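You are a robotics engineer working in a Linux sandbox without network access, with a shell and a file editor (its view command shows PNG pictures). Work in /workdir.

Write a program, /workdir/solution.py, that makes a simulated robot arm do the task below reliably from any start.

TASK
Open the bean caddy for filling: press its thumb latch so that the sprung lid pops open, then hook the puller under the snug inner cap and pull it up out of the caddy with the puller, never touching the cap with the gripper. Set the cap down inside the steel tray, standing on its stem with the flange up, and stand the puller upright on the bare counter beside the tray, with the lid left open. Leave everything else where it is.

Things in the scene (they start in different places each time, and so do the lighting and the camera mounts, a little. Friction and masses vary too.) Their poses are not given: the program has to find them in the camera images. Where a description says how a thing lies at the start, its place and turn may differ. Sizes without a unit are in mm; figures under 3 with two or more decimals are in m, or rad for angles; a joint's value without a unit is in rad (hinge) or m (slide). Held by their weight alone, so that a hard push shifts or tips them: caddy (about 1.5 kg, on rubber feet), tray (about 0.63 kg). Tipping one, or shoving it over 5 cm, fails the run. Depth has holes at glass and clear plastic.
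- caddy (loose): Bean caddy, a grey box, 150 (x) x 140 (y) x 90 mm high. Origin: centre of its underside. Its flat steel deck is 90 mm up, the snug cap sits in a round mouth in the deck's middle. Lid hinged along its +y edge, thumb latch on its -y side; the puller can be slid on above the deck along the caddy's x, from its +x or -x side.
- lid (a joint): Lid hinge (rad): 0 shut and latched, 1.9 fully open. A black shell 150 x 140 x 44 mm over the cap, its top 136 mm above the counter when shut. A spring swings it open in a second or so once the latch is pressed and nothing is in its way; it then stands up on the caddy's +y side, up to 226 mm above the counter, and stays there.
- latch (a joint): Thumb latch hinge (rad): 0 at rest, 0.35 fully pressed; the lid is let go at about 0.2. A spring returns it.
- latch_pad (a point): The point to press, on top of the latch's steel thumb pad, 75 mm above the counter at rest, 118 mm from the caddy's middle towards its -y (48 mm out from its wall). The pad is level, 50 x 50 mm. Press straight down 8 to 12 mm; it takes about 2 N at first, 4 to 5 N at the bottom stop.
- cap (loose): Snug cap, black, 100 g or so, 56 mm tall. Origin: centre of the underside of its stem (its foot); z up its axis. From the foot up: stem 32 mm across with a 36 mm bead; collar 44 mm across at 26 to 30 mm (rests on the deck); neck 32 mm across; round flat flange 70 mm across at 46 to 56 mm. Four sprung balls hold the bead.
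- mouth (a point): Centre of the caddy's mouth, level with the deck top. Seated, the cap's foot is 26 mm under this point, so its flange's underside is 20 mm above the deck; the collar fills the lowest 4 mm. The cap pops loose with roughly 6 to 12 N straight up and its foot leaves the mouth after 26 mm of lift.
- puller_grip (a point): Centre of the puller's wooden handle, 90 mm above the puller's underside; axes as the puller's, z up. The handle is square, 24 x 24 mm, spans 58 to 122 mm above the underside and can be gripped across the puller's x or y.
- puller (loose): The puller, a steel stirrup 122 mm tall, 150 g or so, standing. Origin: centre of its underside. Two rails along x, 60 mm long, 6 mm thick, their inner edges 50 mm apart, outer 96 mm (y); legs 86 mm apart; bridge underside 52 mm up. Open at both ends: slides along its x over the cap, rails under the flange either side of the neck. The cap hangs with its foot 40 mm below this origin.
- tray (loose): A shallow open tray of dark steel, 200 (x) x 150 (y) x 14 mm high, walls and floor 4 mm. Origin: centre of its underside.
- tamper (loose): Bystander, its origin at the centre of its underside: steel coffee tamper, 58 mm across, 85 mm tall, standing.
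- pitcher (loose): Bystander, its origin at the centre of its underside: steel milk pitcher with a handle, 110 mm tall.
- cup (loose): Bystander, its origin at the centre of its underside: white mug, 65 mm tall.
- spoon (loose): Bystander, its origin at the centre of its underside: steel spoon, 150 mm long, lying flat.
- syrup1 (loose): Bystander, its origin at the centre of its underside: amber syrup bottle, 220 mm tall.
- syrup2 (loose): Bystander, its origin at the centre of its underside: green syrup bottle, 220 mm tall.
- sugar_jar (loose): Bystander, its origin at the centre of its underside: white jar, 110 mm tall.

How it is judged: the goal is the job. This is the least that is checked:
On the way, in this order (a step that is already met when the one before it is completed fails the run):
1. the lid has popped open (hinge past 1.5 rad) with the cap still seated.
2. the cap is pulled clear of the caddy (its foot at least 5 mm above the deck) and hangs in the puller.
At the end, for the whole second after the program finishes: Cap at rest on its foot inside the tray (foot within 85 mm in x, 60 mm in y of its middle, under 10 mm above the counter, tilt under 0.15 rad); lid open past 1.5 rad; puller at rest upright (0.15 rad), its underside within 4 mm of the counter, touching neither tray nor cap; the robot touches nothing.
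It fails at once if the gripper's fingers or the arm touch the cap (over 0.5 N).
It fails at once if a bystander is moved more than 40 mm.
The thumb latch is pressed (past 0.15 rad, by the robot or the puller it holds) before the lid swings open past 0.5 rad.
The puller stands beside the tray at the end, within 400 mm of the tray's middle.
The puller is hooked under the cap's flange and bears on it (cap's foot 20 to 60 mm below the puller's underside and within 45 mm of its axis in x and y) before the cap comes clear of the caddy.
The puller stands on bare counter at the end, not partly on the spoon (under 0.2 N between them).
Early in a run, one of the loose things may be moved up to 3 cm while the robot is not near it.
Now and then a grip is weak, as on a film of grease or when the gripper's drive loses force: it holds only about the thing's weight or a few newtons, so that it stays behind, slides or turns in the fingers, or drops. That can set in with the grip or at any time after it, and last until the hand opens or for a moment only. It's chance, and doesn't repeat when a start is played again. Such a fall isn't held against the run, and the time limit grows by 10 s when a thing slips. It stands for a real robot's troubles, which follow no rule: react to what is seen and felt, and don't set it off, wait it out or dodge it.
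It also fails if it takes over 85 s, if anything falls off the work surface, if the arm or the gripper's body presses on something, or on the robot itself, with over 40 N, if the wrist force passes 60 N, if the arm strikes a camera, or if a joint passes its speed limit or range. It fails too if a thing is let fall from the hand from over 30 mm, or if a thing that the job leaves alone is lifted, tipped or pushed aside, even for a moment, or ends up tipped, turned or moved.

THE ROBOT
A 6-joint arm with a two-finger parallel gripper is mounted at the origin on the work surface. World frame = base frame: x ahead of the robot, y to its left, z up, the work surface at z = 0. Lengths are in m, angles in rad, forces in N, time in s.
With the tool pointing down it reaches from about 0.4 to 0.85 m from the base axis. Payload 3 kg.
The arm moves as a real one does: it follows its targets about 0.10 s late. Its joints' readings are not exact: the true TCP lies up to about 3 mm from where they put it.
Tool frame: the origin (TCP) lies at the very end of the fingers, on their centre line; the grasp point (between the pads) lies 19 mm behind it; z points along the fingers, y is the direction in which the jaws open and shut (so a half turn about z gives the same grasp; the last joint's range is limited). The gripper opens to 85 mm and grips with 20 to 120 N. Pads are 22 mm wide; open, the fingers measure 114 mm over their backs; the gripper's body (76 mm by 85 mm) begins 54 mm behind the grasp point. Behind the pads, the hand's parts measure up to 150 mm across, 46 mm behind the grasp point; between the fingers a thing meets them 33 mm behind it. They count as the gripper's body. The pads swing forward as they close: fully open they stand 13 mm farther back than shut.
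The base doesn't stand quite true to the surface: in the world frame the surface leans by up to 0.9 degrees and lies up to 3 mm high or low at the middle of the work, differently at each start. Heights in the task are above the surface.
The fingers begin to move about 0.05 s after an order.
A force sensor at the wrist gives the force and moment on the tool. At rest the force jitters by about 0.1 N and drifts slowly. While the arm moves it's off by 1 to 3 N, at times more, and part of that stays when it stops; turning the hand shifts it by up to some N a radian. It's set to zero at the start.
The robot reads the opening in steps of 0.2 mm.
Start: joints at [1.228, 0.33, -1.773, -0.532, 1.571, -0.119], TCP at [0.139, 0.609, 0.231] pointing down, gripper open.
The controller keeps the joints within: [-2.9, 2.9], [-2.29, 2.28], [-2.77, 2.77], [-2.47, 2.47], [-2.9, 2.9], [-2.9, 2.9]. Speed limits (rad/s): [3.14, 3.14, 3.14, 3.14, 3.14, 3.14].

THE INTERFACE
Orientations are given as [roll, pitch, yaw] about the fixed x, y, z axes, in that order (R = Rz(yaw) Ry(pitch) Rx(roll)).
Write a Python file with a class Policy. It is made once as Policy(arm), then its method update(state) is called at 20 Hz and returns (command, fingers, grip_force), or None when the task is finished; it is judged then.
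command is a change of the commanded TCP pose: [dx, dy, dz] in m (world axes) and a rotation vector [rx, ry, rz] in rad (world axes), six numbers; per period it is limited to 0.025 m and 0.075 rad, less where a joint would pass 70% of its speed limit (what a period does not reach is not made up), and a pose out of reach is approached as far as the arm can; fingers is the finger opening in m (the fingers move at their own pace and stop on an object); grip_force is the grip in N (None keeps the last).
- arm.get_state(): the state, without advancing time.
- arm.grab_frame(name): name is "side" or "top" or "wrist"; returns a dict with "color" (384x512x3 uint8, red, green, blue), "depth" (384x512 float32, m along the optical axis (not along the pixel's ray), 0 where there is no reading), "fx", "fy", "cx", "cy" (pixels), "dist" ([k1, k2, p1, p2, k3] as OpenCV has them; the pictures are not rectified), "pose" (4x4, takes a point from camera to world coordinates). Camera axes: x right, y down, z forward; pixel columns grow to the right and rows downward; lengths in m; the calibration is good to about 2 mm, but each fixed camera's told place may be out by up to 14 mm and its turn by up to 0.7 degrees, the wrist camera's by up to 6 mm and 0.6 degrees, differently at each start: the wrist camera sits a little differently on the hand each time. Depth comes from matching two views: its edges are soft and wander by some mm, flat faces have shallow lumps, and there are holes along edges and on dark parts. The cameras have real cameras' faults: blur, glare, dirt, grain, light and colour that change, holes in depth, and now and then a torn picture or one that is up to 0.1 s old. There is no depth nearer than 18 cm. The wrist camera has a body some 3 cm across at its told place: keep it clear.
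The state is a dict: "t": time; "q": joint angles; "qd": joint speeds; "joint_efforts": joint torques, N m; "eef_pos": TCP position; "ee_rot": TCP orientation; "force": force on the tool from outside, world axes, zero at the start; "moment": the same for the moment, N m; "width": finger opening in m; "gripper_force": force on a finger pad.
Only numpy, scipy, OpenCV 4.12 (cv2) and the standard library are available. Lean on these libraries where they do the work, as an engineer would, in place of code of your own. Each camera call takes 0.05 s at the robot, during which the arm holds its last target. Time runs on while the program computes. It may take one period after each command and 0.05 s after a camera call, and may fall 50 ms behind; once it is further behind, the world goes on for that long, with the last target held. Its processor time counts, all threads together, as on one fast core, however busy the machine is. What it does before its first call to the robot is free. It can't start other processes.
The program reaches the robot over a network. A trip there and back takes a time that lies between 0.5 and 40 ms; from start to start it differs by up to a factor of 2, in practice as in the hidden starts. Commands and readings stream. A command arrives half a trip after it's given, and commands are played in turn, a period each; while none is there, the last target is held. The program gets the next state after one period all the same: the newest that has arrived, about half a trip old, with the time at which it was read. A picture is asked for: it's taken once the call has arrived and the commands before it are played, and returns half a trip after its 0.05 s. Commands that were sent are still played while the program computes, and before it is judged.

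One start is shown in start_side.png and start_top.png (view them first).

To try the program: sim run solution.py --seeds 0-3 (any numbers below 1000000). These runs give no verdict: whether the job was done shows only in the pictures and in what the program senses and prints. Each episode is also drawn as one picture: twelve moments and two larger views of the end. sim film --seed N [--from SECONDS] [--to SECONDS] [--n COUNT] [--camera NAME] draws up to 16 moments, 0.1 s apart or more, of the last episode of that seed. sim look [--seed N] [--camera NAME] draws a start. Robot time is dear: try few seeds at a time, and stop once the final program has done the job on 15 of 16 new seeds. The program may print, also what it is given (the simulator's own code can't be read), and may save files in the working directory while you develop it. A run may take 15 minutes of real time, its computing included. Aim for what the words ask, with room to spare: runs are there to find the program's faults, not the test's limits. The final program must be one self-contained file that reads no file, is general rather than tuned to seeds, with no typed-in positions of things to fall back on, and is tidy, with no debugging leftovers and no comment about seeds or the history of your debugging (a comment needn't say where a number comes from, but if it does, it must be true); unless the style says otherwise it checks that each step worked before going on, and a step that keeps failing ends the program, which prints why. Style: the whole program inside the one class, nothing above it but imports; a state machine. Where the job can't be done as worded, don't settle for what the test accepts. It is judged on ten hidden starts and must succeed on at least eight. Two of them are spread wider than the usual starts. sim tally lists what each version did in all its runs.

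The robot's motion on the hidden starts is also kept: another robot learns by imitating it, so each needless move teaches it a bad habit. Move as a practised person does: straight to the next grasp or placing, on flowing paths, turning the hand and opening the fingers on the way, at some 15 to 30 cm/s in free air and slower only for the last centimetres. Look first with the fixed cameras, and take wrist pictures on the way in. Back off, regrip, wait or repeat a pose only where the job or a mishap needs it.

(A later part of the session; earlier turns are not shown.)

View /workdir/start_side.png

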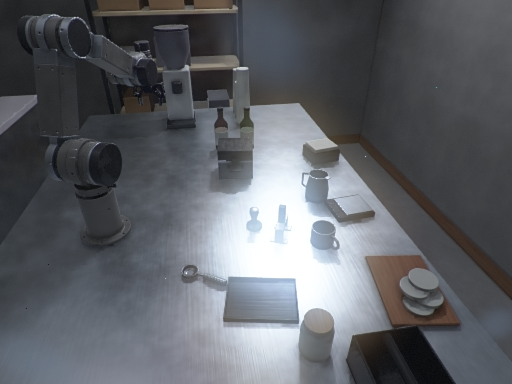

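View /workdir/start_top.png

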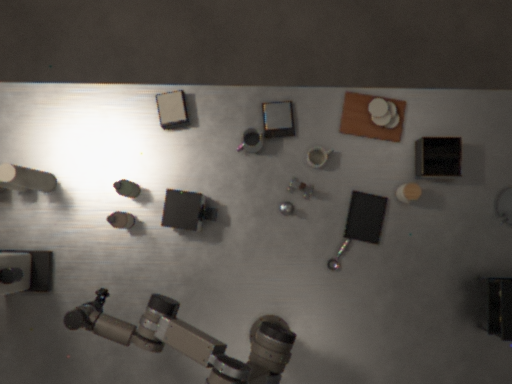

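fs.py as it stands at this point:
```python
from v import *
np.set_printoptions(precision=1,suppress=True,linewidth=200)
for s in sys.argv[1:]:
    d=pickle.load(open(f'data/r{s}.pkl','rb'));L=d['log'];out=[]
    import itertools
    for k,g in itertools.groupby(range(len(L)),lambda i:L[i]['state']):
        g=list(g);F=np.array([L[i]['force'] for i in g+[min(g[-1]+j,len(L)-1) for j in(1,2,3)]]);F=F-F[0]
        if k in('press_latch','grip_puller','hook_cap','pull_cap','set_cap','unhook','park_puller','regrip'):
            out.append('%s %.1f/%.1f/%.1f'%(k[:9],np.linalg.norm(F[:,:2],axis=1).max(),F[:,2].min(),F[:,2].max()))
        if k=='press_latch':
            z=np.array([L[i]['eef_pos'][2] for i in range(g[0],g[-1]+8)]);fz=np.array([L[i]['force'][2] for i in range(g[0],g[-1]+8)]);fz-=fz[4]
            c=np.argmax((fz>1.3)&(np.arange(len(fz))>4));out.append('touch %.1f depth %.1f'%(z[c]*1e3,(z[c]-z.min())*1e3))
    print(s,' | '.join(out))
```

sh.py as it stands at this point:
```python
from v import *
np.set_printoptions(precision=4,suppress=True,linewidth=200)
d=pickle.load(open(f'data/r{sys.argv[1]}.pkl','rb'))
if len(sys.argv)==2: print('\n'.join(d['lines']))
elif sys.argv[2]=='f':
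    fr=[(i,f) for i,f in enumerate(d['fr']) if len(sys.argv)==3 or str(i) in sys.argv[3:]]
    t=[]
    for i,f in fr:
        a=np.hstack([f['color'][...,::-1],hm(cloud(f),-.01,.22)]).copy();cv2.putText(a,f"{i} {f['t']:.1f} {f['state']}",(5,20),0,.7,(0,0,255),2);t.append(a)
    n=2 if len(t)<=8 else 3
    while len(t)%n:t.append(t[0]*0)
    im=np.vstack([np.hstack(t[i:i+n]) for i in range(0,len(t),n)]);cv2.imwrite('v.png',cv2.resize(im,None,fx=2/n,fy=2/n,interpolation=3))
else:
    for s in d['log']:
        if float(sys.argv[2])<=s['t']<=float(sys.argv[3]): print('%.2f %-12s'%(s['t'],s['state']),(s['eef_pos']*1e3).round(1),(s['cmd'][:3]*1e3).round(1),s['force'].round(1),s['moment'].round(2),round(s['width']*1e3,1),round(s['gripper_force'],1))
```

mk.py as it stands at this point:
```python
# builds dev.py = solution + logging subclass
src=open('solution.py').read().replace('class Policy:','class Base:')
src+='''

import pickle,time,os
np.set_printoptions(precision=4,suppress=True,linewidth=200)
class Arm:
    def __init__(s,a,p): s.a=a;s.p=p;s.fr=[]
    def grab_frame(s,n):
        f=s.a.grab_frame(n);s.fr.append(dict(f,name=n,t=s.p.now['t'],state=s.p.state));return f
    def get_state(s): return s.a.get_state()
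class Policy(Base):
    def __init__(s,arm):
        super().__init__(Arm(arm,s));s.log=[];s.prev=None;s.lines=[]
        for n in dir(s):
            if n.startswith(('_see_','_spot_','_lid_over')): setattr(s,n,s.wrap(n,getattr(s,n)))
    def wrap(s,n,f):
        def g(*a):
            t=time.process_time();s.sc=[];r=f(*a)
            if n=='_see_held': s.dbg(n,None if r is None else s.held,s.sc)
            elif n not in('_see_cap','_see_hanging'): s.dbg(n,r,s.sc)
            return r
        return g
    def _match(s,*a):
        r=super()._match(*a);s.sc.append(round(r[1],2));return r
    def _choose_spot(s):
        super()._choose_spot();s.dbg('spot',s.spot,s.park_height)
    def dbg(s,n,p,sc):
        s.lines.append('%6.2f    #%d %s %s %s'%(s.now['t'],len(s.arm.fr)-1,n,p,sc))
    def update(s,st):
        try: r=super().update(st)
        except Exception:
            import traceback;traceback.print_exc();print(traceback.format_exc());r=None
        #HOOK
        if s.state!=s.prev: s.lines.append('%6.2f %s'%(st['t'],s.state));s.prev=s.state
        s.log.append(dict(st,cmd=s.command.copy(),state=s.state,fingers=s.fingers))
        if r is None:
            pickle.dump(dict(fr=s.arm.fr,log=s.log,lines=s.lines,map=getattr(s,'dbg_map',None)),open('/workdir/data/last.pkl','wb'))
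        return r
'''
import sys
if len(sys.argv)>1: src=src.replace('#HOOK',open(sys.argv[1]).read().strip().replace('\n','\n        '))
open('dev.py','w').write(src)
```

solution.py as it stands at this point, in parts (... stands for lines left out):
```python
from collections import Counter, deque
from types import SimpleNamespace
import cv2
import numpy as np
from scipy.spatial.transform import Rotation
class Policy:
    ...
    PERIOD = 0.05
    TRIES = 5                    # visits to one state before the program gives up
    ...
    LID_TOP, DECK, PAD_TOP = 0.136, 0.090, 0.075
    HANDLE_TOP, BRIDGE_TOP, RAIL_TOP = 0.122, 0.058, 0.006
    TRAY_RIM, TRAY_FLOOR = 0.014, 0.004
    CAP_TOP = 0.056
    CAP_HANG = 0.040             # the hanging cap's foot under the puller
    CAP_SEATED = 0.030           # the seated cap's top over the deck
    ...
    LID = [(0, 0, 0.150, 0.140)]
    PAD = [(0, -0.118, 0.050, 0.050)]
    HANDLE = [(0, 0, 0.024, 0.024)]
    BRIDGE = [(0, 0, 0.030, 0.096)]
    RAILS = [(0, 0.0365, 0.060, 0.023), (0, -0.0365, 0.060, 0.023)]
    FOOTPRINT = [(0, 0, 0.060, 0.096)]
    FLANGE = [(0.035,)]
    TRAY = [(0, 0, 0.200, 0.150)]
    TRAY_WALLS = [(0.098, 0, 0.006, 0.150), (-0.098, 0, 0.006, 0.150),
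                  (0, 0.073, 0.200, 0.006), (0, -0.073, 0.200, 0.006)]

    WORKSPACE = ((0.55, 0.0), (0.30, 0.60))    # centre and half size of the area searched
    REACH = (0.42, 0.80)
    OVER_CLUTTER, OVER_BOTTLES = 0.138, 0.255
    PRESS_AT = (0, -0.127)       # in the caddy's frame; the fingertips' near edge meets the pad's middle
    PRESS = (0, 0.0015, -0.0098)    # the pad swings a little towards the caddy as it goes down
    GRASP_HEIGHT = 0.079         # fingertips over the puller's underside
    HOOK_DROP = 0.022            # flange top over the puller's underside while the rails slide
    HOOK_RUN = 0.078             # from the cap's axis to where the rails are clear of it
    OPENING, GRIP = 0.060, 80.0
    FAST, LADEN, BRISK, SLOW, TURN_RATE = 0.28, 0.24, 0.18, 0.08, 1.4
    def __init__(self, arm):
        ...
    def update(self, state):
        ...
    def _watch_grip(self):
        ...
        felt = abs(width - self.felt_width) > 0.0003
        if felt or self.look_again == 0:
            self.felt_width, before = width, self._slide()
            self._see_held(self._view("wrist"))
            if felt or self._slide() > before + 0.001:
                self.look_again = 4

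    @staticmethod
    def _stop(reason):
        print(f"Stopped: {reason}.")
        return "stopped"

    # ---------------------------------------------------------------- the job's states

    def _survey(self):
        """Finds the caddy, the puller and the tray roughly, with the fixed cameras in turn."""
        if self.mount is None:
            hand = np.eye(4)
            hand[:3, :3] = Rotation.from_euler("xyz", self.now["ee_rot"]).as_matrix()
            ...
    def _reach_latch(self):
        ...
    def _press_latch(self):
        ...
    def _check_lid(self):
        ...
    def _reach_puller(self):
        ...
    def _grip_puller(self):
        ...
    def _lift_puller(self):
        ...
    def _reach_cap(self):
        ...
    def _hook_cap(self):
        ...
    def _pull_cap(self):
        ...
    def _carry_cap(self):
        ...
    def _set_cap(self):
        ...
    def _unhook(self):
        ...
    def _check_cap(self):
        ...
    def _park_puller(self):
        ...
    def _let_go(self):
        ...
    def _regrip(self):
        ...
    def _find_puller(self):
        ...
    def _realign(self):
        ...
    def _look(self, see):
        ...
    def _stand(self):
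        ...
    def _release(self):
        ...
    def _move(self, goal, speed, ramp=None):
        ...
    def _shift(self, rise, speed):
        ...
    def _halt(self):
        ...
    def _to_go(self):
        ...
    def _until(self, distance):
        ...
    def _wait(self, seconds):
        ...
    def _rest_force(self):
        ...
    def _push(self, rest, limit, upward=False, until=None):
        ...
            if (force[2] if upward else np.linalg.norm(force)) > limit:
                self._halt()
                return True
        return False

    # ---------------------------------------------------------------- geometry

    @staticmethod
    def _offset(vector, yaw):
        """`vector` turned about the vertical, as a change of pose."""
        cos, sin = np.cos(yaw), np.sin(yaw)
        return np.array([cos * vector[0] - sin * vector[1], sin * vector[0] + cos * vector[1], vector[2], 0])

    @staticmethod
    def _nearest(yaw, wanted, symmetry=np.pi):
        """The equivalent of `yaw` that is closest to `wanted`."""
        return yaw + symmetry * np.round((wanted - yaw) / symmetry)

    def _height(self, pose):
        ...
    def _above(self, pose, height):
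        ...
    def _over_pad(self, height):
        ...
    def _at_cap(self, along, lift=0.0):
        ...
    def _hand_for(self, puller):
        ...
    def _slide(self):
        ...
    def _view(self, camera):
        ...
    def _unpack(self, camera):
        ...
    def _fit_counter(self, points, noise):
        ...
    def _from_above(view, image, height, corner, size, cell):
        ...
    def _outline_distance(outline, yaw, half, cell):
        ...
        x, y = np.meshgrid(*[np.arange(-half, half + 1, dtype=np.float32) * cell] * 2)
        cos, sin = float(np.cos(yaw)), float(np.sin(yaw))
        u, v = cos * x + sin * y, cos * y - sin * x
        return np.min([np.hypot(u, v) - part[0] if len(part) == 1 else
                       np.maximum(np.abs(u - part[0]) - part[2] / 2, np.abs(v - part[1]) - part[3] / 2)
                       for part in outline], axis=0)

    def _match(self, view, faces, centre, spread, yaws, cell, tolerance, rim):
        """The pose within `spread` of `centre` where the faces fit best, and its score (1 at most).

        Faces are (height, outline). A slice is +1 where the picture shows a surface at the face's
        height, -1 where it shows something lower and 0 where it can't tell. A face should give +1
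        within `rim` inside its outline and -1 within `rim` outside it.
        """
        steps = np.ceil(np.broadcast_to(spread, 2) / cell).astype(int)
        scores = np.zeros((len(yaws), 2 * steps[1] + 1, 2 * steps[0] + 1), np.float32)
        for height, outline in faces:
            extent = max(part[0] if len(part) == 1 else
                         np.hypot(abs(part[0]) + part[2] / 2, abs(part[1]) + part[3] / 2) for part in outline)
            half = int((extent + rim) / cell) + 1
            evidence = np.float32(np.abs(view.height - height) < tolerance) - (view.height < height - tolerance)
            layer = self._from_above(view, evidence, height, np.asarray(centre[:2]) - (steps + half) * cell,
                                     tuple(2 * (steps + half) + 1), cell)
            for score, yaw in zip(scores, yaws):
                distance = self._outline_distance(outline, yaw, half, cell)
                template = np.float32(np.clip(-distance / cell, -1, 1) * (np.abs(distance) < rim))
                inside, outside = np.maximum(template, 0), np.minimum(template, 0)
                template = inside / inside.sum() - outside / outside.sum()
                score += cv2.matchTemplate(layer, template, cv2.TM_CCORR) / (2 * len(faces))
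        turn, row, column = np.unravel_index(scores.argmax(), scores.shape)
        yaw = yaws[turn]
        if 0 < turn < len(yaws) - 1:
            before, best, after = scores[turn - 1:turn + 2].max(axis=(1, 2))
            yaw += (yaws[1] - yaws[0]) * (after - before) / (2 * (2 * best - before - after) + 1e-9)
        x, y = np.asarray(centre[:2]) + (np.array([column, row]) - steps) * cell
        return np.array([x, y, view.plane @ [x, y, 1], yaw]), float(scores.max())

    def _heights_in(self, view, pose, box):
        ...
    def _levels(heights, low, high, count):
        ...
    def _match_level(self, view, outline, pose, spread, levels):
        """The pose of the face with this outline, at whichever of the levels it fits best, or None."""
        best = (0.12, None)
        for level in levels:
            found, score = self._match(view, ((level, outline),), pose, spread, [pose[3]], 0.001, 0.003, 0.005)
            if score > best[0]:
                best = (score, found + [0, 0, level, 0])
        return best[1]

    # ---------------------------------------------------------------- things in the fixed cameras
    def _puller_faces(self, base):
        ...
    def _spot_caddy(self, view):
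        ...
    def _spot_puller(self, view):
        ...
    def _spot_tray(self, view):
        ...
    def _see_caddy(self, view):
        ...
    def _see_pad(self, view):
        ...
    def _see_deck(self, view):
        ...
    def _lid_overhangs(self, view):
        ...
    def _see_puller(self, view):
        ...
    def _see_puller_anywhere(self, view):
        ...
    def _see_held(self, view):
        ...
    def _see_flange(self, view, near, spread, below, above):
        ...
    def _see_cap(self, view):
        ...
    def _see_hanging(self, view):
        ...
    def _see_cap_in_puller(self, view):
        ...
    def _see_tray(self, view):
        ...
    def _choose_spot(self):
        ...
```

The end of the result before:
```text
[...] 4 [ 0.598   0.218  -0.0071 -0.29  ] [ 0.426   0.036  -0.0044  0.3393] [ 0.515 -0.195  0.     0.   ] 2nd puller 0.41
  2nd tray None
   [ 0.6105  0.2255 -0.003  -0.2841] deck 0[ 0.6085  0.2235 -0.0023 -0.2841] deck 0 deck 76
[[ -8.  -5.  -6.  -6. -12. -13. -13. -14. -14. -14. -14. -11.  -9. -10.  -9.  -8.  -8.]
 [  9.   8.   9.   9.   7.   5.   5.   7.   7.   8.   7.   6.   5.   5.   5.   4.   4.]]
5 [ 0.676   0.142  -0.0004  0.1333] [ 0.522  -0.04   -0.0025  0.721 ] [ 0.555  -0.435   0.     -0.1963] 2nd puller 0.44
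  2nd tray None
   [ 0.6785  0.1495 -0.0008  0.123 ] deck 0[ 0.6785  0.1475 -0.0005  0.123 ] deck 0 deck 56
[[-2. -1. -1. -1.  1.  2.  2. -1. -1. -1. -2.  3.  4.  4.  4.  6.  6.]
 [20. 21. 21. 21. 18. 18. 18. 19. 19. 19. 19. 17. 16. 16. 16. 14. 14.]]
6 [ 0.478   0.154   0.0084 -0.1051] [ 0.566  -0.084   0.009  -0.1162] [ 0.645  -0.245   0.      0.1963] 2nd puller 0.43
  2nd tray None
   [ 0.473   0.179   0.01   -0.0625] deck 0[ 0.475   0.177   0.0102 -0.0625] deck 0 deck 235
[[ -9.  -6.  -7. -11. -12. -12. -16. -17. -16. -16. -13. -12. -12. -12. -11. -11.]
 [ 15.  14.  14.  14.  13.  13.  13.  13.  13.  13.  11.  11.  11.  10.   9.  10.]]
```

```bash
cd /workdir; sed -i "s#'/workdir/data/last.pkl'#'/workdir/data/rTAG.pkl'#; s#^if len(sys.argv)>1.*#if len(sys.argv)>2: src=src.replace('\#HOOK',open(sys.argv[2]).read().strip().replace('\\\\n','\\\\n        '))#; s#open('dev.py','w').write(src)#open('dev_%s.py'%sys.argv[1],'w').write(src.replace('TAG',sys.argv[1]))#" mk.py; tail -3 mk.py
cat > r.sh <<'E'
#!/bin/bash
# args: seed or seed:hook
for a in "$@"; do s=${a%%:*}; h=${a#*:}; if [ "$h" = "$a" ]; then t=$s; hf=; else t=$s$h; hf=hooks/$h.py; fi
( python3 mk.py $t $hf; sim run dev_$t.py --seeds $s-$s | grep -v '^1 run' > data/o$t.txt; rm dev_$t.py ) & L="$L data/o$t.txt"; done; wait; tail -n 30 $L
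E
time ./r.sh 10 12 17; python3 fs.py 10 12 17; python3 sh.py 10;python3 sh.py 17
```

```text
import sys
if len(sys.argv)>2: src=src.replace('#HOOK',open(sys.argv[2]).read().strip().replace('\n','\n        '))
open('dev_%s.py'%sys.argv[1],'w').write(src.replace('TAG',sys.argv[1]))
==> data/o10.txt <==
seed 10: ran (23.17 s)
  peaks (forces smoothed over 0.04 s; joint_speed as a share of its limit): {'wrist_N': 11.67, 'joint_speed': 0.43}
  printed:
    Done: the lid is open, the cap stands in the tray and the puller beside it.
seed 10 drawn, picture: /workdir/pics/film_15_10.png

==> data/o12.txt <==
seed 12: ran (25.5 s)
  peaks (forces smoothed over 0.04 s; joint_speed as a share of its limit): {'wrist_N': 11.34, 'joint_speed': 0.33}
  printed:
    Done: the lid is open, the cap stands in the tray and the puller beside it.
seed 12 drawn, picture: /workdir/pics/film_17_12.png

==> data/o17.txt <==
seed 17: ran (23.12 s)
  peaks (forces smoothed over 0.04 s; joint_speed as a share of its limit): {'wrist_N': 11.2, 'joint_speed': 0.46}
  printed:
    Done: the lid is open, the cap stands in the tray and the puller beside it.
seed 17 drawn, picture: /workdir/pics/film_16_17.png
10 press_lat 5.3/-0.4/10.9 | touch 76.6 depth 8.5 | grip_pull 1.9/0.0/6.2 | hook_cap 1.2/-1.8/0.7 | pull_cap 1.4/-10.7/0.3 | set_cap 2.7/-2.1/1.8 | unhook 1.0/-0.5/0.9 | park_pull 1.9/-0.4/11.2
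12 press_lat 4.2/-0.3/6.7 | touch 73.5 depth 9.6 | grip_pull 4.0/0.0/12.2 | hook_cap 2.1/-1.4/0.6 | pull_cap 2.4/-13.3/0.5 | set_cap 2.2/-2.0/2.7 | unhook 1.2/-0.6/1.1 | park_pull 2.2/0.0/9.0
17 press_lat 5.7/0.0/10.4 | touch 75.5 depth 8.7 | grip_pull 1.7/0.0/16.2 | hook_cap 1.6/-1.1/0.7 | pull_cap 2.1/-11.4/0.4 | set_cap 1.7/-1.2/2.2 | unhook 0.8/-1.3/0.5 | park_pull 2.2/-0.2/10.0
  0.00    #1 _spot_caddy [ 0.502   0.24   -0.0038  0.1348] [0.92, 0.71]
  0.00    #1 _spot_puller [ 0.522   0.064  -0.0067 -1.0251] [0.74]
  0.00    #1 _spot_tray [ 0.49  -0.345  0.     0.   ] []
  0.00 survey
  0.19 reach_latch
  2.44    #2 _see_caddy [0.5045 0.2475 0.0006 0.1288] [0.46]
  3.12    #3 _see_pad [0.5065 0.2455 0.0009 0.1288] [0.71]
  3.86 press_latch
  4.76 check_lid
  5.56    #4 _see_deck True []
  5.56 reach_puller
  5.99    #5 _see_puller [ 0.529   0.06   -0.0019 -0.9577] [0.71, 0.68]
  6.42    #6 _see_puller [ 0.527   0.061  -0.0015 -0.9524] [0.78, 0.73]
  7.15 grip_puller
  7.50 lift_puller
  8.20    #7 _see_held [-0.0005  0.0028 -0.0804] [0.37, 0.13, 0.15]
  8.38 reach_cap
  9.32    #8 _see_held [-0.0003  0.004  -0.0801] [0.37, 0.05, 0.16]
  9.32    #8 _see_flange [0.4995 0.2385 0.1207 0.1288] [0.69, 0.28]
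  9.32    #8 _lid_overhangs False []
  9.76    #9 _see_held [ 0.0005  0.004  -0.0803] [0.37, 0.19, 0.16]
  9.76    #9 _see_flange [0.4995 0.2385 0.1202 0.1288] [0.81, 0.19]
  9.76    #9 _lid_overhangs False []
 10.13 hook_cap
 11.38 pull_cap
 12.18    #10 _see_held [ 0.0005  0.004  -0.0805] [0.25, 0.14, 0.11]
 12.18    #10 _see_flange [0.5009 0.2367 0.1412 0.1286] [0.42]
 12.57 carry_cap
 14.87    #11 _see_tray [ 0.481  -0.336  -0.0043  0.1078] [0.55]
 15.20 set_cap
 15.58    #12 spot [ 0.331  -0.491   0.      0.1078] 0.08
 16.13    #13 _see_held [ 0.0004  0.004  -0.0805] [0.24, 0.12]
 16.13    #13 _see_flange [ 0.4834 -0.3413  0.0857  0.1074] [0.34]
 16.82 unhook
 18.02 check_cap
 18.37    #14 _see_held [ 0.0004  0.004  -0.0803] [0.35, 0.14]
 18.37    #14 _see_flange [ 0.481  -0.339   0.0573  0.1078] [0.7, 0.2]
 18.37 park_puller
 19.95    #15 _see_held [ 0.0004  0.004  -0.0804] [0.37, 0.08, 0.16]
 20.78 let_go
 21.78    #16 _see_puller [ 0.332  -0.492  -0.0025  0.1134] [0.76, 0.73]
 21.78 done
  0.00    #1 _spot_caddy [ 0.476   0.178  -0.0032 -0.1458] [0.92, 0.66]
  0.00    #1 _spot_puller [ 0.41    0.004  -0.0059 -0.5236] [0.75]
  0.00    #1 _spot_tray [ 0.525 -0.315  0.     0.   ] []
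  0.00 survey
  0.20 reach_latch
  2.50    #2 _see_caddy [ 0.4935  0.1705  0.0057 -0.0865] [0.48]
  3.17    #3 _see_pad [ 0.4915  0.1685  0.0068 -0.0865] [0.7]
  3.91 press_latch
  4.91 check_lid
  5.71    #4 _see_deck True []
  5.71 reach_puller
  6.63    #5 _see_puller [ 0.435  -0.009   0.0034 -0.478 ] [0.76, 0.7]
  7.12    #6 _see_puller [ 0.436  -0.007   0.0036 -0.4725] [0.77, 0.73]
  7.84 grip_puller
  8.19 lift_puller
  8.89    #7 _see_held [-0.0018  0.0013 -0.08  ] [0.38, 0.13, 0.14]
  9.07 reach_cap
  9.88    #8 _see_held [-0.0013  0.0018 -0.08  ] [0.36, 0.16, 0.13]
  9.88    #8 _see_flange [ 0.4965  0.1665  0.1261 -0.0865] [0.84, 0.37]
  9.88    #8 _lid_overhangs False []
 10.26    #9 _see_held [-0.0001  0.001  -0.0799] [0.36, 0.16, 0.15]
 10.26    #9 _see_flange [ 0.4965  0.1665  0.126  -0.0865] [0.83, 0.35]
 10.26    #9 _lid_overhangs False []
 10.64 hook_cap
 11.89 pull_cap
 12.69    #10 _see_held [-0.0011  0.0009 -0.08  ] [0.25, 0.08, 0.13]
 12.69    #10 _see_flange [ 0.4967  0.1657  0.147  -0.0865] [0.42]
 13.07 carry_cap
 14.97    #11 _see_tray [ 0.564  -0.312   0.0001  0.0695] [0.61]
 15.36 set_cap
 15.74    #12 spot [ 0.404  -0.417   0.      0.0695] 0.08
 16.29    #13 _see_held [-0.0009  0.0011 -0.0803] [0.23, 0.13]
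 16.29    #13 _see_flange [ 0.5663 -0.3149  0.0899  0.0691] [0.39]
 16.98 unhook
 18.18 check_cap
 18.52    #14 _see_held [-0.0009  0.0011 -0.0802] [0.37, 0.13, 0.15]
 18.52    #14 _see_flange [ 0.564  -0.314   0.0606  0.0695] [0.73, 0.2]
 18.52 park_puller
 19.91    #15 _see_held [-0.0009  0.0011 -0.0802] [0.38, 0.09, 0.14]
 20.73 let_go
 21.73    #16 _see_puller [ 0.404  -0.418  -0.0016  0.0614] [0.78, 0.74]
 21.73 done

real	1m30.333s
user	0m0.288s
sys	0m0.135s
```

```bash
cd /workdir; python3 - <<'E'
s=open('solution.py').read()
def rep(a,b):
    global s
    assert s.count(a)==1,a
    s=s.replace(a,b)
rep('''PRESS_AT = (0, -0.127)       # in the caddy's frame; the fingertips' near edge meets the pad's middle''','''PRESS_AT = (0, -0.130)       # in the caddy's frame: the fingertips' near edge meets the pad's middle''')
rep("-0.0098)","-0.0095)")
rep('''        best = (0.12, None)
        for level in levels:
            found, score = self._match(view, ((level, outline),), pose, spread, [pose[3]], 0.001, 0.003, 0.005)
            if score > best[0]:
''','''        best = (0.12, None)
        inside = self._outline_distance(outline, pose[3], 30, 0.002) < 0
        for level in levels:
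            found, score = self._match(view, ((level, outline),), pose, spread, [pose[3]], 0.001, 0.003, 0.005)
            shown = self._from_above(view, self._slice(view, level, 0.003), level, found[:2] - 0.06, (61, 61), 0.002)
            self.sc.append(('in',round(float(shown[inside].mean()),2)))
            if score > best[0] and shown[inside].mean() > 0.08:
''')
rep('''            evidence = np.float32(np.abs(view.height - height) < tolerance) - (view.height < height - tolerance)
            layer = self._from_above(view, evidence, height, np.asarray(centre[:2]) - (steps + half) * cell,
                                     tuple(2 * (steps + half) + 1), cell)
''','''            layer = self._from_above(view, self._slice(view, height, tolerance), height,
                                     np.asarray(centre[:2]) - (steps + half) * cell, tuple(2 * (steps + half) + 1), cell)
''')
rep('''        Faces are (height, outline). A slice is +1 where the picture shows a surface at the face's
        height, -1 where it shows something lower and 0 where it can't tell. A face should give +1
        within `rim` inside its outline and -1 within `rim` outside it.
''','''        Faces are (height, outline). The slice at a face's height should be +1 within `rim` inside
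        its outline and -1 within `rim` outside it.
''')
rep('''    def _match(self, view, faces''','''    @staticmethod
    def _slice(view, height, tolerance):
        """+1 where the view shows a surface at `height`, -1 where it shows a lower one, else 0."""
        return np.float32(np.abs(view.height - height) < tolerance) - (view.height < height - tolerance)

    def _match(self, view, faces''')
open('solution.py','w').write(s)
E
mkdir -p hooks; mkhook(){ cat > hooks/$1.py <<E
if not hasattr(s,'t0') and s.state=='$2': s.t0=st['t']
if r is not None and hasattr(s,'t0') and $3<=st['t']-s.t0<$3+$4: r=(r[0],$5,r[2])
E
}
mkhook carry carry_cap 1.0 0.3 0.028; mkhook transit reach_cap 0.35 0.3 0.028; mkhook pull pull_cap 0.3 0.5 0.025; mkhook lift lift_puller 0.1 0.5 0.025;  mkhook unhook unhook 0.5 0.3 0.028; mkhook park park_puller 0.5 0.3 0.028; mkhook set set_cap 0.8 0.3 0.028
./r.sh 20:carry 21:transit 22:pull 23:lift; for t in 20carry 21transit 22pull 23lift; do echo $t; python3 sh.py $t | grep -v spot_ | awk '$1>7'; done
```

```text
==> data/o20carry.txt <==
seed 20: ran (27.3 s, 0.05 s of it while the program computed)
  peaks (forces smoothed over 0.04 s; joint_speed as a share of its limit): {'wrist_N': 12.15, 'joint_speed': 0.55}
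  printed:
    The puller has slipped out of the fingers.
    Stopped: the step 'reach_puller' keeps failing.
seed 20 drawn, picture: /workdir/pics/film_21_20.png

==> data/o21transit.txt <==
seed 21: ran (33.49 s)
  peaks (forces smoothed over 0.04 s; joint_speed as a share of its limit): {'wrist_N': 11.82, 'joint_speed': 0.48}
  printed:
    The puller has slipped out of the fingers.
    The puller has slipped out of the fingers.
    Done: the lid is open, the cap stands in the tray and the puller beside it.
seed 21 drawn, picture: /workdir/pics/film_19_21.png

==> data/o22pull.txt <==
seed 22: ran (30.34 s, 0.06 s of it while the program computed)
  peaks (forces smoothed over 0.04 s; joint_speed as a share of its limit): {'wrist_N': 10.12, 'joint_speed': 0.27}
  printed:
    The cap hasn't come up, or the puller has slid in the fingers.
    Done: the lid is open, the cap stands in the tray and the puller beside it.
seed 22 drawn, picture: /workdir/pics/film_18_22.png

==> data/o23lift.txt <==
seed 23: ran (28.37 s)
  peaks (forces smoothed over 0.04 s; joint_speed as a share of its limit): {'wrist_N': 10.17, 'joint_speed': 0.56}
  printed:
    The puller has slipped out of the fingers.
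    Done: the lid is open, the cap stands in the tray and the puller beside it.
seed 23 drawn, picture: /workdir/pics/film_20_23.png
20carry
  7.58 grip_puller
  7.92 lift_puller
  8.62    #7 _see_held [ 0.0007 -0.0007 -0.0802] [0.37, ('in', 0.46), 0.13, ('in', -0.21), 0.15, ('in', -0.01)]
  8.81 reach_cap
 10.11    #8 _see_held [ 0.001   0.0001 -0.0799] [0.37, ('in', 0.48), 0.14, ('in', -0.0), 0.16, ('in', -0.0)]
 10.11    #8 _see_flange [0.493  0.3215 0.1195 0.0413] [0.79, ('in', 0.81), 0.4, ('in', 0.03)]
 10.11    #8 _lid_overhangs False []
 10.54    #9 _see_held [ 0.001 -0.    -0.08 ] [0.36, ('in', 0.47), 0.14, ('in', -0.21), 0.15, ('in', -0.02)]
 10.54    #9 _see_flange [0.493  0.3225 0.1189 0.0413] [0.8, ('in', 0.87), 0.31, ('in', -0.0)]
 10.54    #9 _lid_overhangs False []
 10.93 hook_cap
 12.18 pull_cap
 13.03    #10 _see_held [ 0.001 -0.    -0.08 ] [0.25, ('in', 0.33), 0.04, ('in', 0.45), 0.13, ('in', -0.24)]
 13.03    #10 _see_flange [0.4933 0.3196 0.14   0.0411] [0.39, ('in', 0.41)]
 13.41 carry_cap
 14.51    #11 _see_held [ 0.001   0.     -0.0865] [0.23, ('in', 0.31), 0.15, ('in', 0.16)]
 14.64    #12 _see_held None []
 14.88    #13 _see_held None []
 15.00 find_puller
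 15.65    #14 _see_puller_anywhere [0.5132 0.0805 0.0018 0.3577] [0.47, 0.18]
 15.97 reach_puller
 16.38    #15 _see_puller None [0.42, 0.32]
 16.60    #16 _see_puller None [0.45, 0.32]
 16.82    #17 _see_puller None [0.42, 0.32]
 17.05    #18 _see_puller None [0.43, 0.33]
 17.27 find_puller
 18.23    #19 _see_puller_anywhere [0.5127 0.0777 0.0014 0.2524] [0.45, 0.17]
 18.23 reach_puller
 18.71    #20 _see_puller None [0.42, 0.32]
 18.94    #21 _see_puller None [0.44, 0.34]
 19.18    #22 _see_puller None [0.42, 0.33]
 19.41    #23 _see_puller None [0.44, 0.33]
 19.64 find_puller
 20.59    #24 _see_puller_anywhere [0.5121 0.0809 0.0014 0.2763] [0.47, 0.17]
 20.59 reach_puller
 21.07    #25 _see_puller [0.5111 0.0829 0.0015 0.1066] [0.46, 0.42]
 21.46    #26 _see_puller None [0.5, 0.34]
 21.68    #27 _see_puller None [0.47, 0.32]
 21.91    #28 _see_puller None [0.43, 0.32]
 22.13    #29 _see_puller None [0.45, 0.32]
 22.36 find_puller
 23.56    #30 _see_puller_anywhere [0.5135 0.0802 0.0014 0.116 ] [0.49, 0.15]
 23.56 reach_puller
 24.03    #31 _see_puller None [0.45, 0.3]
 24.26    #32 _see_puller None [0.43, 0.33]
 24.49    #33 _see_puller None [0.43, 0.31]
 24.73    #34 _see_puller None [0.44, 0.32]
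 24.96 find_puller
 25.91    #35 _see_puller_anywhere [0.513  0.0804 0.0014 0.2779] [0.5, 0.2]
 25.91 stopped
21transit
  7.36    #5 _see_puller [ 0.655  -0.103   0.0024 -0.3168] [0.81, 0.71]
  7.80    #6 _see_puller [ 0.655  -0.103   0.0024 -0.3177] [0.79, 0.72]
  8.53 grip_puller
  8.88 lift_puller
  9.33    #7 _see_held [-0.0028 -0.0009 -0.0803] [0.37, ('in', 0.47), 0.06, ('in', 0.7), 0.13, ('in', -0.21)]
  9.47    #8 _see_held [ 0.0003 -0.0009 -0.1079] [0.37, ('in', 0.46), 0.09, ('in', -0.19), 0.11, ('in', -0.28)]
  9.61 find_puller
 10.86    #9 _see_puller_anywhere [ 0.673  -0.1029  0.0023 -0.5138] [0.82, 0.13]
 10.86 reach_puller
 11.34    #10 _see_puller [ 0.673  -0.1029  0.0023 -0.513 ] [0.81, 0.73]
 11.78    #11 _see_puller [ 0.673  -0.1029  0.0022 -0.5176] [0.8, 0.73]
 12.52 grip_puller
 12.87 lift_puller
 13.57    #12 _see_held [-0.0017 -0.001  -0.0809] [0.37, ('in', 0.48), 0.13, ('in', -0.23)]
 13.75 reach_cap
 14.25    #13 _see_held [-0.0013 -0.0018 -0.0874] [0.35, ('in', 0.46), 0.16, ('in', -0.07), 0.15, ('in', -0.01)]
 14.38    #14 _see_held None []
 14.62    #15 _see_held None [0.14, ('in', -0.6), 0.08, ('in', -0.73), 0.12, ('in', -0.62)]
 14.76 find_puller
 15.61    #16 _see_puller_anywhere [ 0.6208 -0.0287  0.0024 -0.5129] [0.8, 0.13]
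 15.94 reach_puller
 16.34    #17 _see_puller [ 0.6208 -0.0307  0.0026 -0.4962] [0.79, 0.74]
 16.77    #18 _see_puller [ 0.6208 -0.0307  0.0025 -0.5046] [0.79, 0.73]
 17.52 grip_puller
 17.87 lift_puller
 18.57    #19 _see_held [-0.0026 -0.0015 -0.081 ] [0.36, ('in', 0.47), 0.13, ('in', -0.18), 0.14, ('in', -0.01)]
 18.75 reach_cap
 19.65    #20 _see_held [-0.0016 -0.0016 -0.0808] [0.35, ('in', 0.45), 0.07, ('in', 0.01), 0.14, ('in', -0.19)]
 19.65    #20 _see_flange [ 0.6415  0.153   0.1211 -0.2737] [0.75, ('in', 0.91), 0.28, ('in', 0.0)]
 19.65    #20 _lid_overhangs False []
 20.08    #21 _see_held [-0.0007 -0.0012 -0.0807] [0.36, ('in', 0.46), 0.08, ('in', 0.5), 0.16, ('in', -0.01)]
 20.08    #21 _see_flange [ 0.6425  0.154   0.121  -0.2737] [0.83, ('in', 0.92), 0.37, ('in', 0.01)]
 20.08    #21 _lid_overhangs False []
 20.47 hook_cap
 21.72 pull_cap
 22.52    #22 _see_held [-0.0017 -0.0015 -0.0808] [0.24, ('in', 0.31), 0.08, ('in', 0.13), 0.11, ('in', -0.27)]
 22.52    #22 _see_flange [ 0.6429  0.1521  0.1421 -0.2742] [0.43, ('in', 0.46)]
 22.91 carry_cap
 25.16    #23 _see_tray [ 0.51   -0.415   0.0068  0.1172] [0.61]
 25.54 set_cap
 25.93    #24 spot [ 0.355  -0.54    0.      0.1172] 0.08
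 26.48    #25 _see_held [-0.0011 -0.0009 -0.0809] [0.24, ('in', 0.31), 0.13, ('in', -0.1)]
 26.48    #25 _see_flange [ 0.5118 -0.419   0.0967  0.1171] [0.4, ('in', 0.45)]
 27.22 unhook
 28.42 check_cap
 28.77    #26 _see_held [-0.0021 -0.0008 -0.0809] [0.36, ('in', 0.47), 0.13, ('in', -0.2)]
 28.77    #26 _see_flange [ 0.51   -0.417   0.0671  0.1172] [0.73, ('in', 0.93), 0.22, ('in', -0.61)]
 28.77 park_puller
 30.20    #27 _see_held [-0.0011 -0.0009 -0.081 ] [0.36, ('in', 0.46), 0.09, ('in', 0.77), 0.16, ('in', 0.0)]
 31.08 let_go
 32.08    #28 _see_puller [ 0.356  -0.54    0.0096  0.1159] [0.76, 0.72]
 32.08 done
22pull
  7.45    #6 _see_puller [ 0.642  -0.068  -0.0033 -1.673 ] [0.75, 0.72]
  8.20 grip_puller
  8.55 lift_puller
  9.25    #7 _see_held [-0.0008 -0.0021 -0.0802] [0.36, ('in', 0.47), 0.13, ('in', -0.23)]
  9.44 reach_cap
 11.04    #8 _see_held [-0.0009 -0.0011 -0.0801] [0.37, ('in', 0.48), 0.1, ('in', -0.01), 0.14, ('in', -0.21)]
 11.04    #8 _see_flange [0.5955 0.307  0.1158 0.0341] [0.82, ('in', 0.92), 0.36, ('in', 0.01)]
 11.04    #8 _lid_overhangs False []
 11.48    #9 _see_held [-0.     -0.001  -0.0801] [0.37, ('in', 0.47), 0.16, ('in', -0.01), 0.13, ('in', -0.21)]
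 11.48    #9 _see_flange [0.5955 0.307  0.1156 0.0341] [0.85, ('in', 0.93), 0.36, ('in', 0.0)]
 11.48    #9 _lid_overhangs False []
 11.88 hook_cap
 13.12 pull_cap
 13.53    #10 _see_held [-0.001  -0.001  -0.0874] [0.26, ('in', 0.28), 0.07, ('in', 0.51), 0.12, ('in', 0.0)]
 13.53    #11 _see_held [-0.001  -0.001  -0.1007] [0.26, ('in', 0.25), 0.08, ('in', 0.53), 0.1, ('in', -0.19)]
 13.53    #11 _see_flange None []
 13.77    #12 _see_held [-0.002  -0.0009 -0.1022] [0.26, ('in', 0.26), 0.08, ('in', 0.53), 0.13, ('in', -0.09)]
 13.96    #13 _see_held [-0.001  -0.001  -0.1077] [0.26, ('in', 0.25), 0.07, ('in', 0.53), 0.12, ('in', -0.13)]
 13.96    #13 _see_flange None []
 14.15    #14 _see_held [-0.002  -0.0009 -0.1205] [0.26, ('in', 0.27), 0.07, ('in', 0.52), 0.13, ('in', -0.12)]
 14.29    #15 _see_held [-0.001   0.     -0.1204] [0.24, ('in', 0.28), 0.07, ('in', 0.5), 0.1, ('in', -0.13)]
 14.29    #16 _see_held [-0.001   0.     -0.1205] [0.25, ('in', 0.3), 0.07, ('in', 0.49), 0.11, ('in', -0.14)]
 14.29    #16 _see_flange [0.5958 0.3048 0.1186 0.0339] [0.44, ('in', 0.45)]
 14.29    #17 _see_held [-0.001   0.     -0.1205] [0.24, ('in', 0.28), 0.08, ('in', 0.5), 0.11, ('in', -0.12)]
 14.29 regrip
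 14.77    #18 _see_held [-0.002  -0.0009 -0.1206] [0.24, ('in', 0.29), 0.07, ('in', 0.5), 0.11, ('in', -0.14)]
 16.76 grip_puller
 17.11 realign
 17.36    #19 _see_held [-0.001   0.     -0.0795] [0.27, ('in', 0.26), 0.07, ('in', 0.54)]
 17.36    #19 _see_flange [0.5964 0.3054 0.1224 0.0316] [0.34, ('in', 0.36), 0.11, ('in', -0.19)]
 17.36    #19 _see_cap_in_puller [0.5964 0.3054 0.1224 0.0316] [0.34, ('in', 0.36), 0.11, ('in', -0.19)]
 17.85 hook_cap
 18.20 pull_cap
 19.05    #20 _see_held [-0.     -0.001  -0.0796] [0.24, ('in', 0.31), 0.16, ('in', -0.06), 0.12, ('in', -0.01)]
 19.05    #20 _see_flange [0.5976 0.3036 0.1433 0.0339] [0.43, ('in', 0.46)]
 19.45 carry_cap
 21.90    #21 _see_tray [ 0.486  -0.293  -0.0016  0.0124] [0.54]
 22.25 set_cap
 22.64    #22 spot [ 0.406  -0.453   0.      0.0124] 0.08
 23.19    #23 _see_held [-0.     -0.001  -0.0796] [0.23, ('in', 0.32), 0.14, ('in', -0.09), 0.11, ('in', -0.0)]
 23.19    #23 _see_flange [ 0.4875 -0.2963  0.0925  0.0119] [0.42, ('in', 0.47)]
 23.88 unhook
 25.08 check_cap
 25.43    #24 _see_held [-0.     -0.001  -0.0797] [0.36, ('in', 0.48), 0.13, ('in', -0.22)]
 25.43    #24 _see_flange [ 0.485  -0.294   0.0594  0.0124] [0.73, ('in', 0.91), 0.2, ('in', -0.81)]
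 25.43 park_puller
 26.98    #25 _see_held [-0.     -0.001  -0.0797] [0.36, ('in', 0.48), 0.09, ('in', 0.73), 0.16, ('in', -0.01)]
 27.88 let_go
 28.93    #26 _see_puller [ 0.406  -0.453  -0.0001  0.0138] [0.79, 0.75]
 28.93 done
23lift
  7.29    #6 _see_puller [ 0.558  -0.01    0.0086 -1.0595] [0.78, 0.74]
  8.04 grip_puller
  8.39 lift_puller
  8.64    #7 _see_held [ 0.      0.     -0.0841] [0.43, ('in', 0.46), 0.07, ('in', 0.72), 0.12, ('in', -0.25)]
  8.78    #8 _see_held [ 0.0009 -0.0005 -0.0953] [0.42, ('in', 0.46), 0.07, ('in', 0.71), 0.12, ('in', -0.28)]
  9.07    #9 _see_held [-0.0005 -0.0009 -0.1324] [0.4, ('in', 0.41), 0.07, ('in', 0.7), 0.1, ('in', -0.22)]
  9.22 find_puller
 10.42    #10 _see_puller_anywhere [ 0.5548 -0.0101  0.0087 -1.0559] [0.82, 0.15]
 10.42 reach_puller
 10.92    #11 _see_puller [ 0.5548 -0.0081  0.0087 -1.0512] [0.81, 0.74]
 11.37    #12 _see_puller [ 0.5548 -0.0101  0.0085 -1.0585] [0.78, 0.73]
 12.11 grip_puller
 12.46 lift_puller
 13.16    #13 _see_held [ 0.0026 -0.0015 -0.0808] [0.36, ('in', 0.46), 0.14, ('in', -0.21)]
 13.35 reach_cap
 14.50    #14 _see_held [ 0.0027 -0.001  -0.0806] [0.36, ('in', 0.45), 0.05, ('in', -0.0), 0.13, ('in', -0.22)]
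 14.50    #14 _see_flange [ 0.582   0.2255  0.1265 -0.3228] [0.72, ('in', 0.87), 0.32, ('in', -0.0)]
 14.50    #14 _lid_overhangs False []
 14.99    #15 _see_held [ 0.0025 -0.0013 -0.0807] [0.36, ('in', 0.45), 0.06, ('in', 0.48), 0.13, ('in', -0.22)]
 14.99    #15 _see_flange [ 0.582   0.2255  0.1261 -0.3228] [0.82, ('in', 0.91), 0.37, ('in', 0.0)]
 14.99    #15 _lid_overhangs False []
 15.39 hook_cap
 16.64 pull_cap
 17.44    #16 _see_held [ 0.0025 -0.0013 -0.0807] [0.24, ('in', 0.3), 0.09, ('in', 0.13), 0.12, ('in', -0.1)]
 17.44    #16 _see_flange [ 0.5833  0.2235  0.147  -0.323 ] [0.45, ('in', 0.48)]
 17.84 carry_cap
 20.14    #17 _see_tray [ 0.504  -0.35    0.0107 -0.077 ] [0.62]
 20.48 set_cap
 20.88    #18 spot [ 0.329 -0.415  0.    -0.077] 0.08
 21.43    #19 _see_held [ 0.0021 -0.0008 -0.0808] [0.24, ('in', 0.3), 0.13, ('in', -0.1), 0.11, ('in', 0.0)]
 21.43    #19 _see_flange [ 0.5067 -0.3542  0.1005 -0.0767] [0.43, ('in', 0.48)]
 22.12 unhook
 23.32 check_cap
 23.67    #20 _see_held [ 0.0021 -0.0008 -0.0808] [0.36, ('in', 0.46), 0.14, ('in', -0.21), 0.16, ('in', 0.0)]
 23.67    #20 _see_flange [ 0.504  -0.352   0.0707 -0.077 ] [0.69, ('in', 0.92), 0.16, ('in', -0.83)]
 23.67 park_puller
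 25.02    #21 _see_held [ 0.0031 -0.0018 -0.0808] [0.36, ('in', 0.46), 0.07, ('in', 0.7), 0.14, ('in', -0.22)]
 25.92 let_go
 26.97    #22 _see_puller [ 0.328  -0.414   0.0106 -0.0875] [0.78, 0.74]
 26.97 done
```

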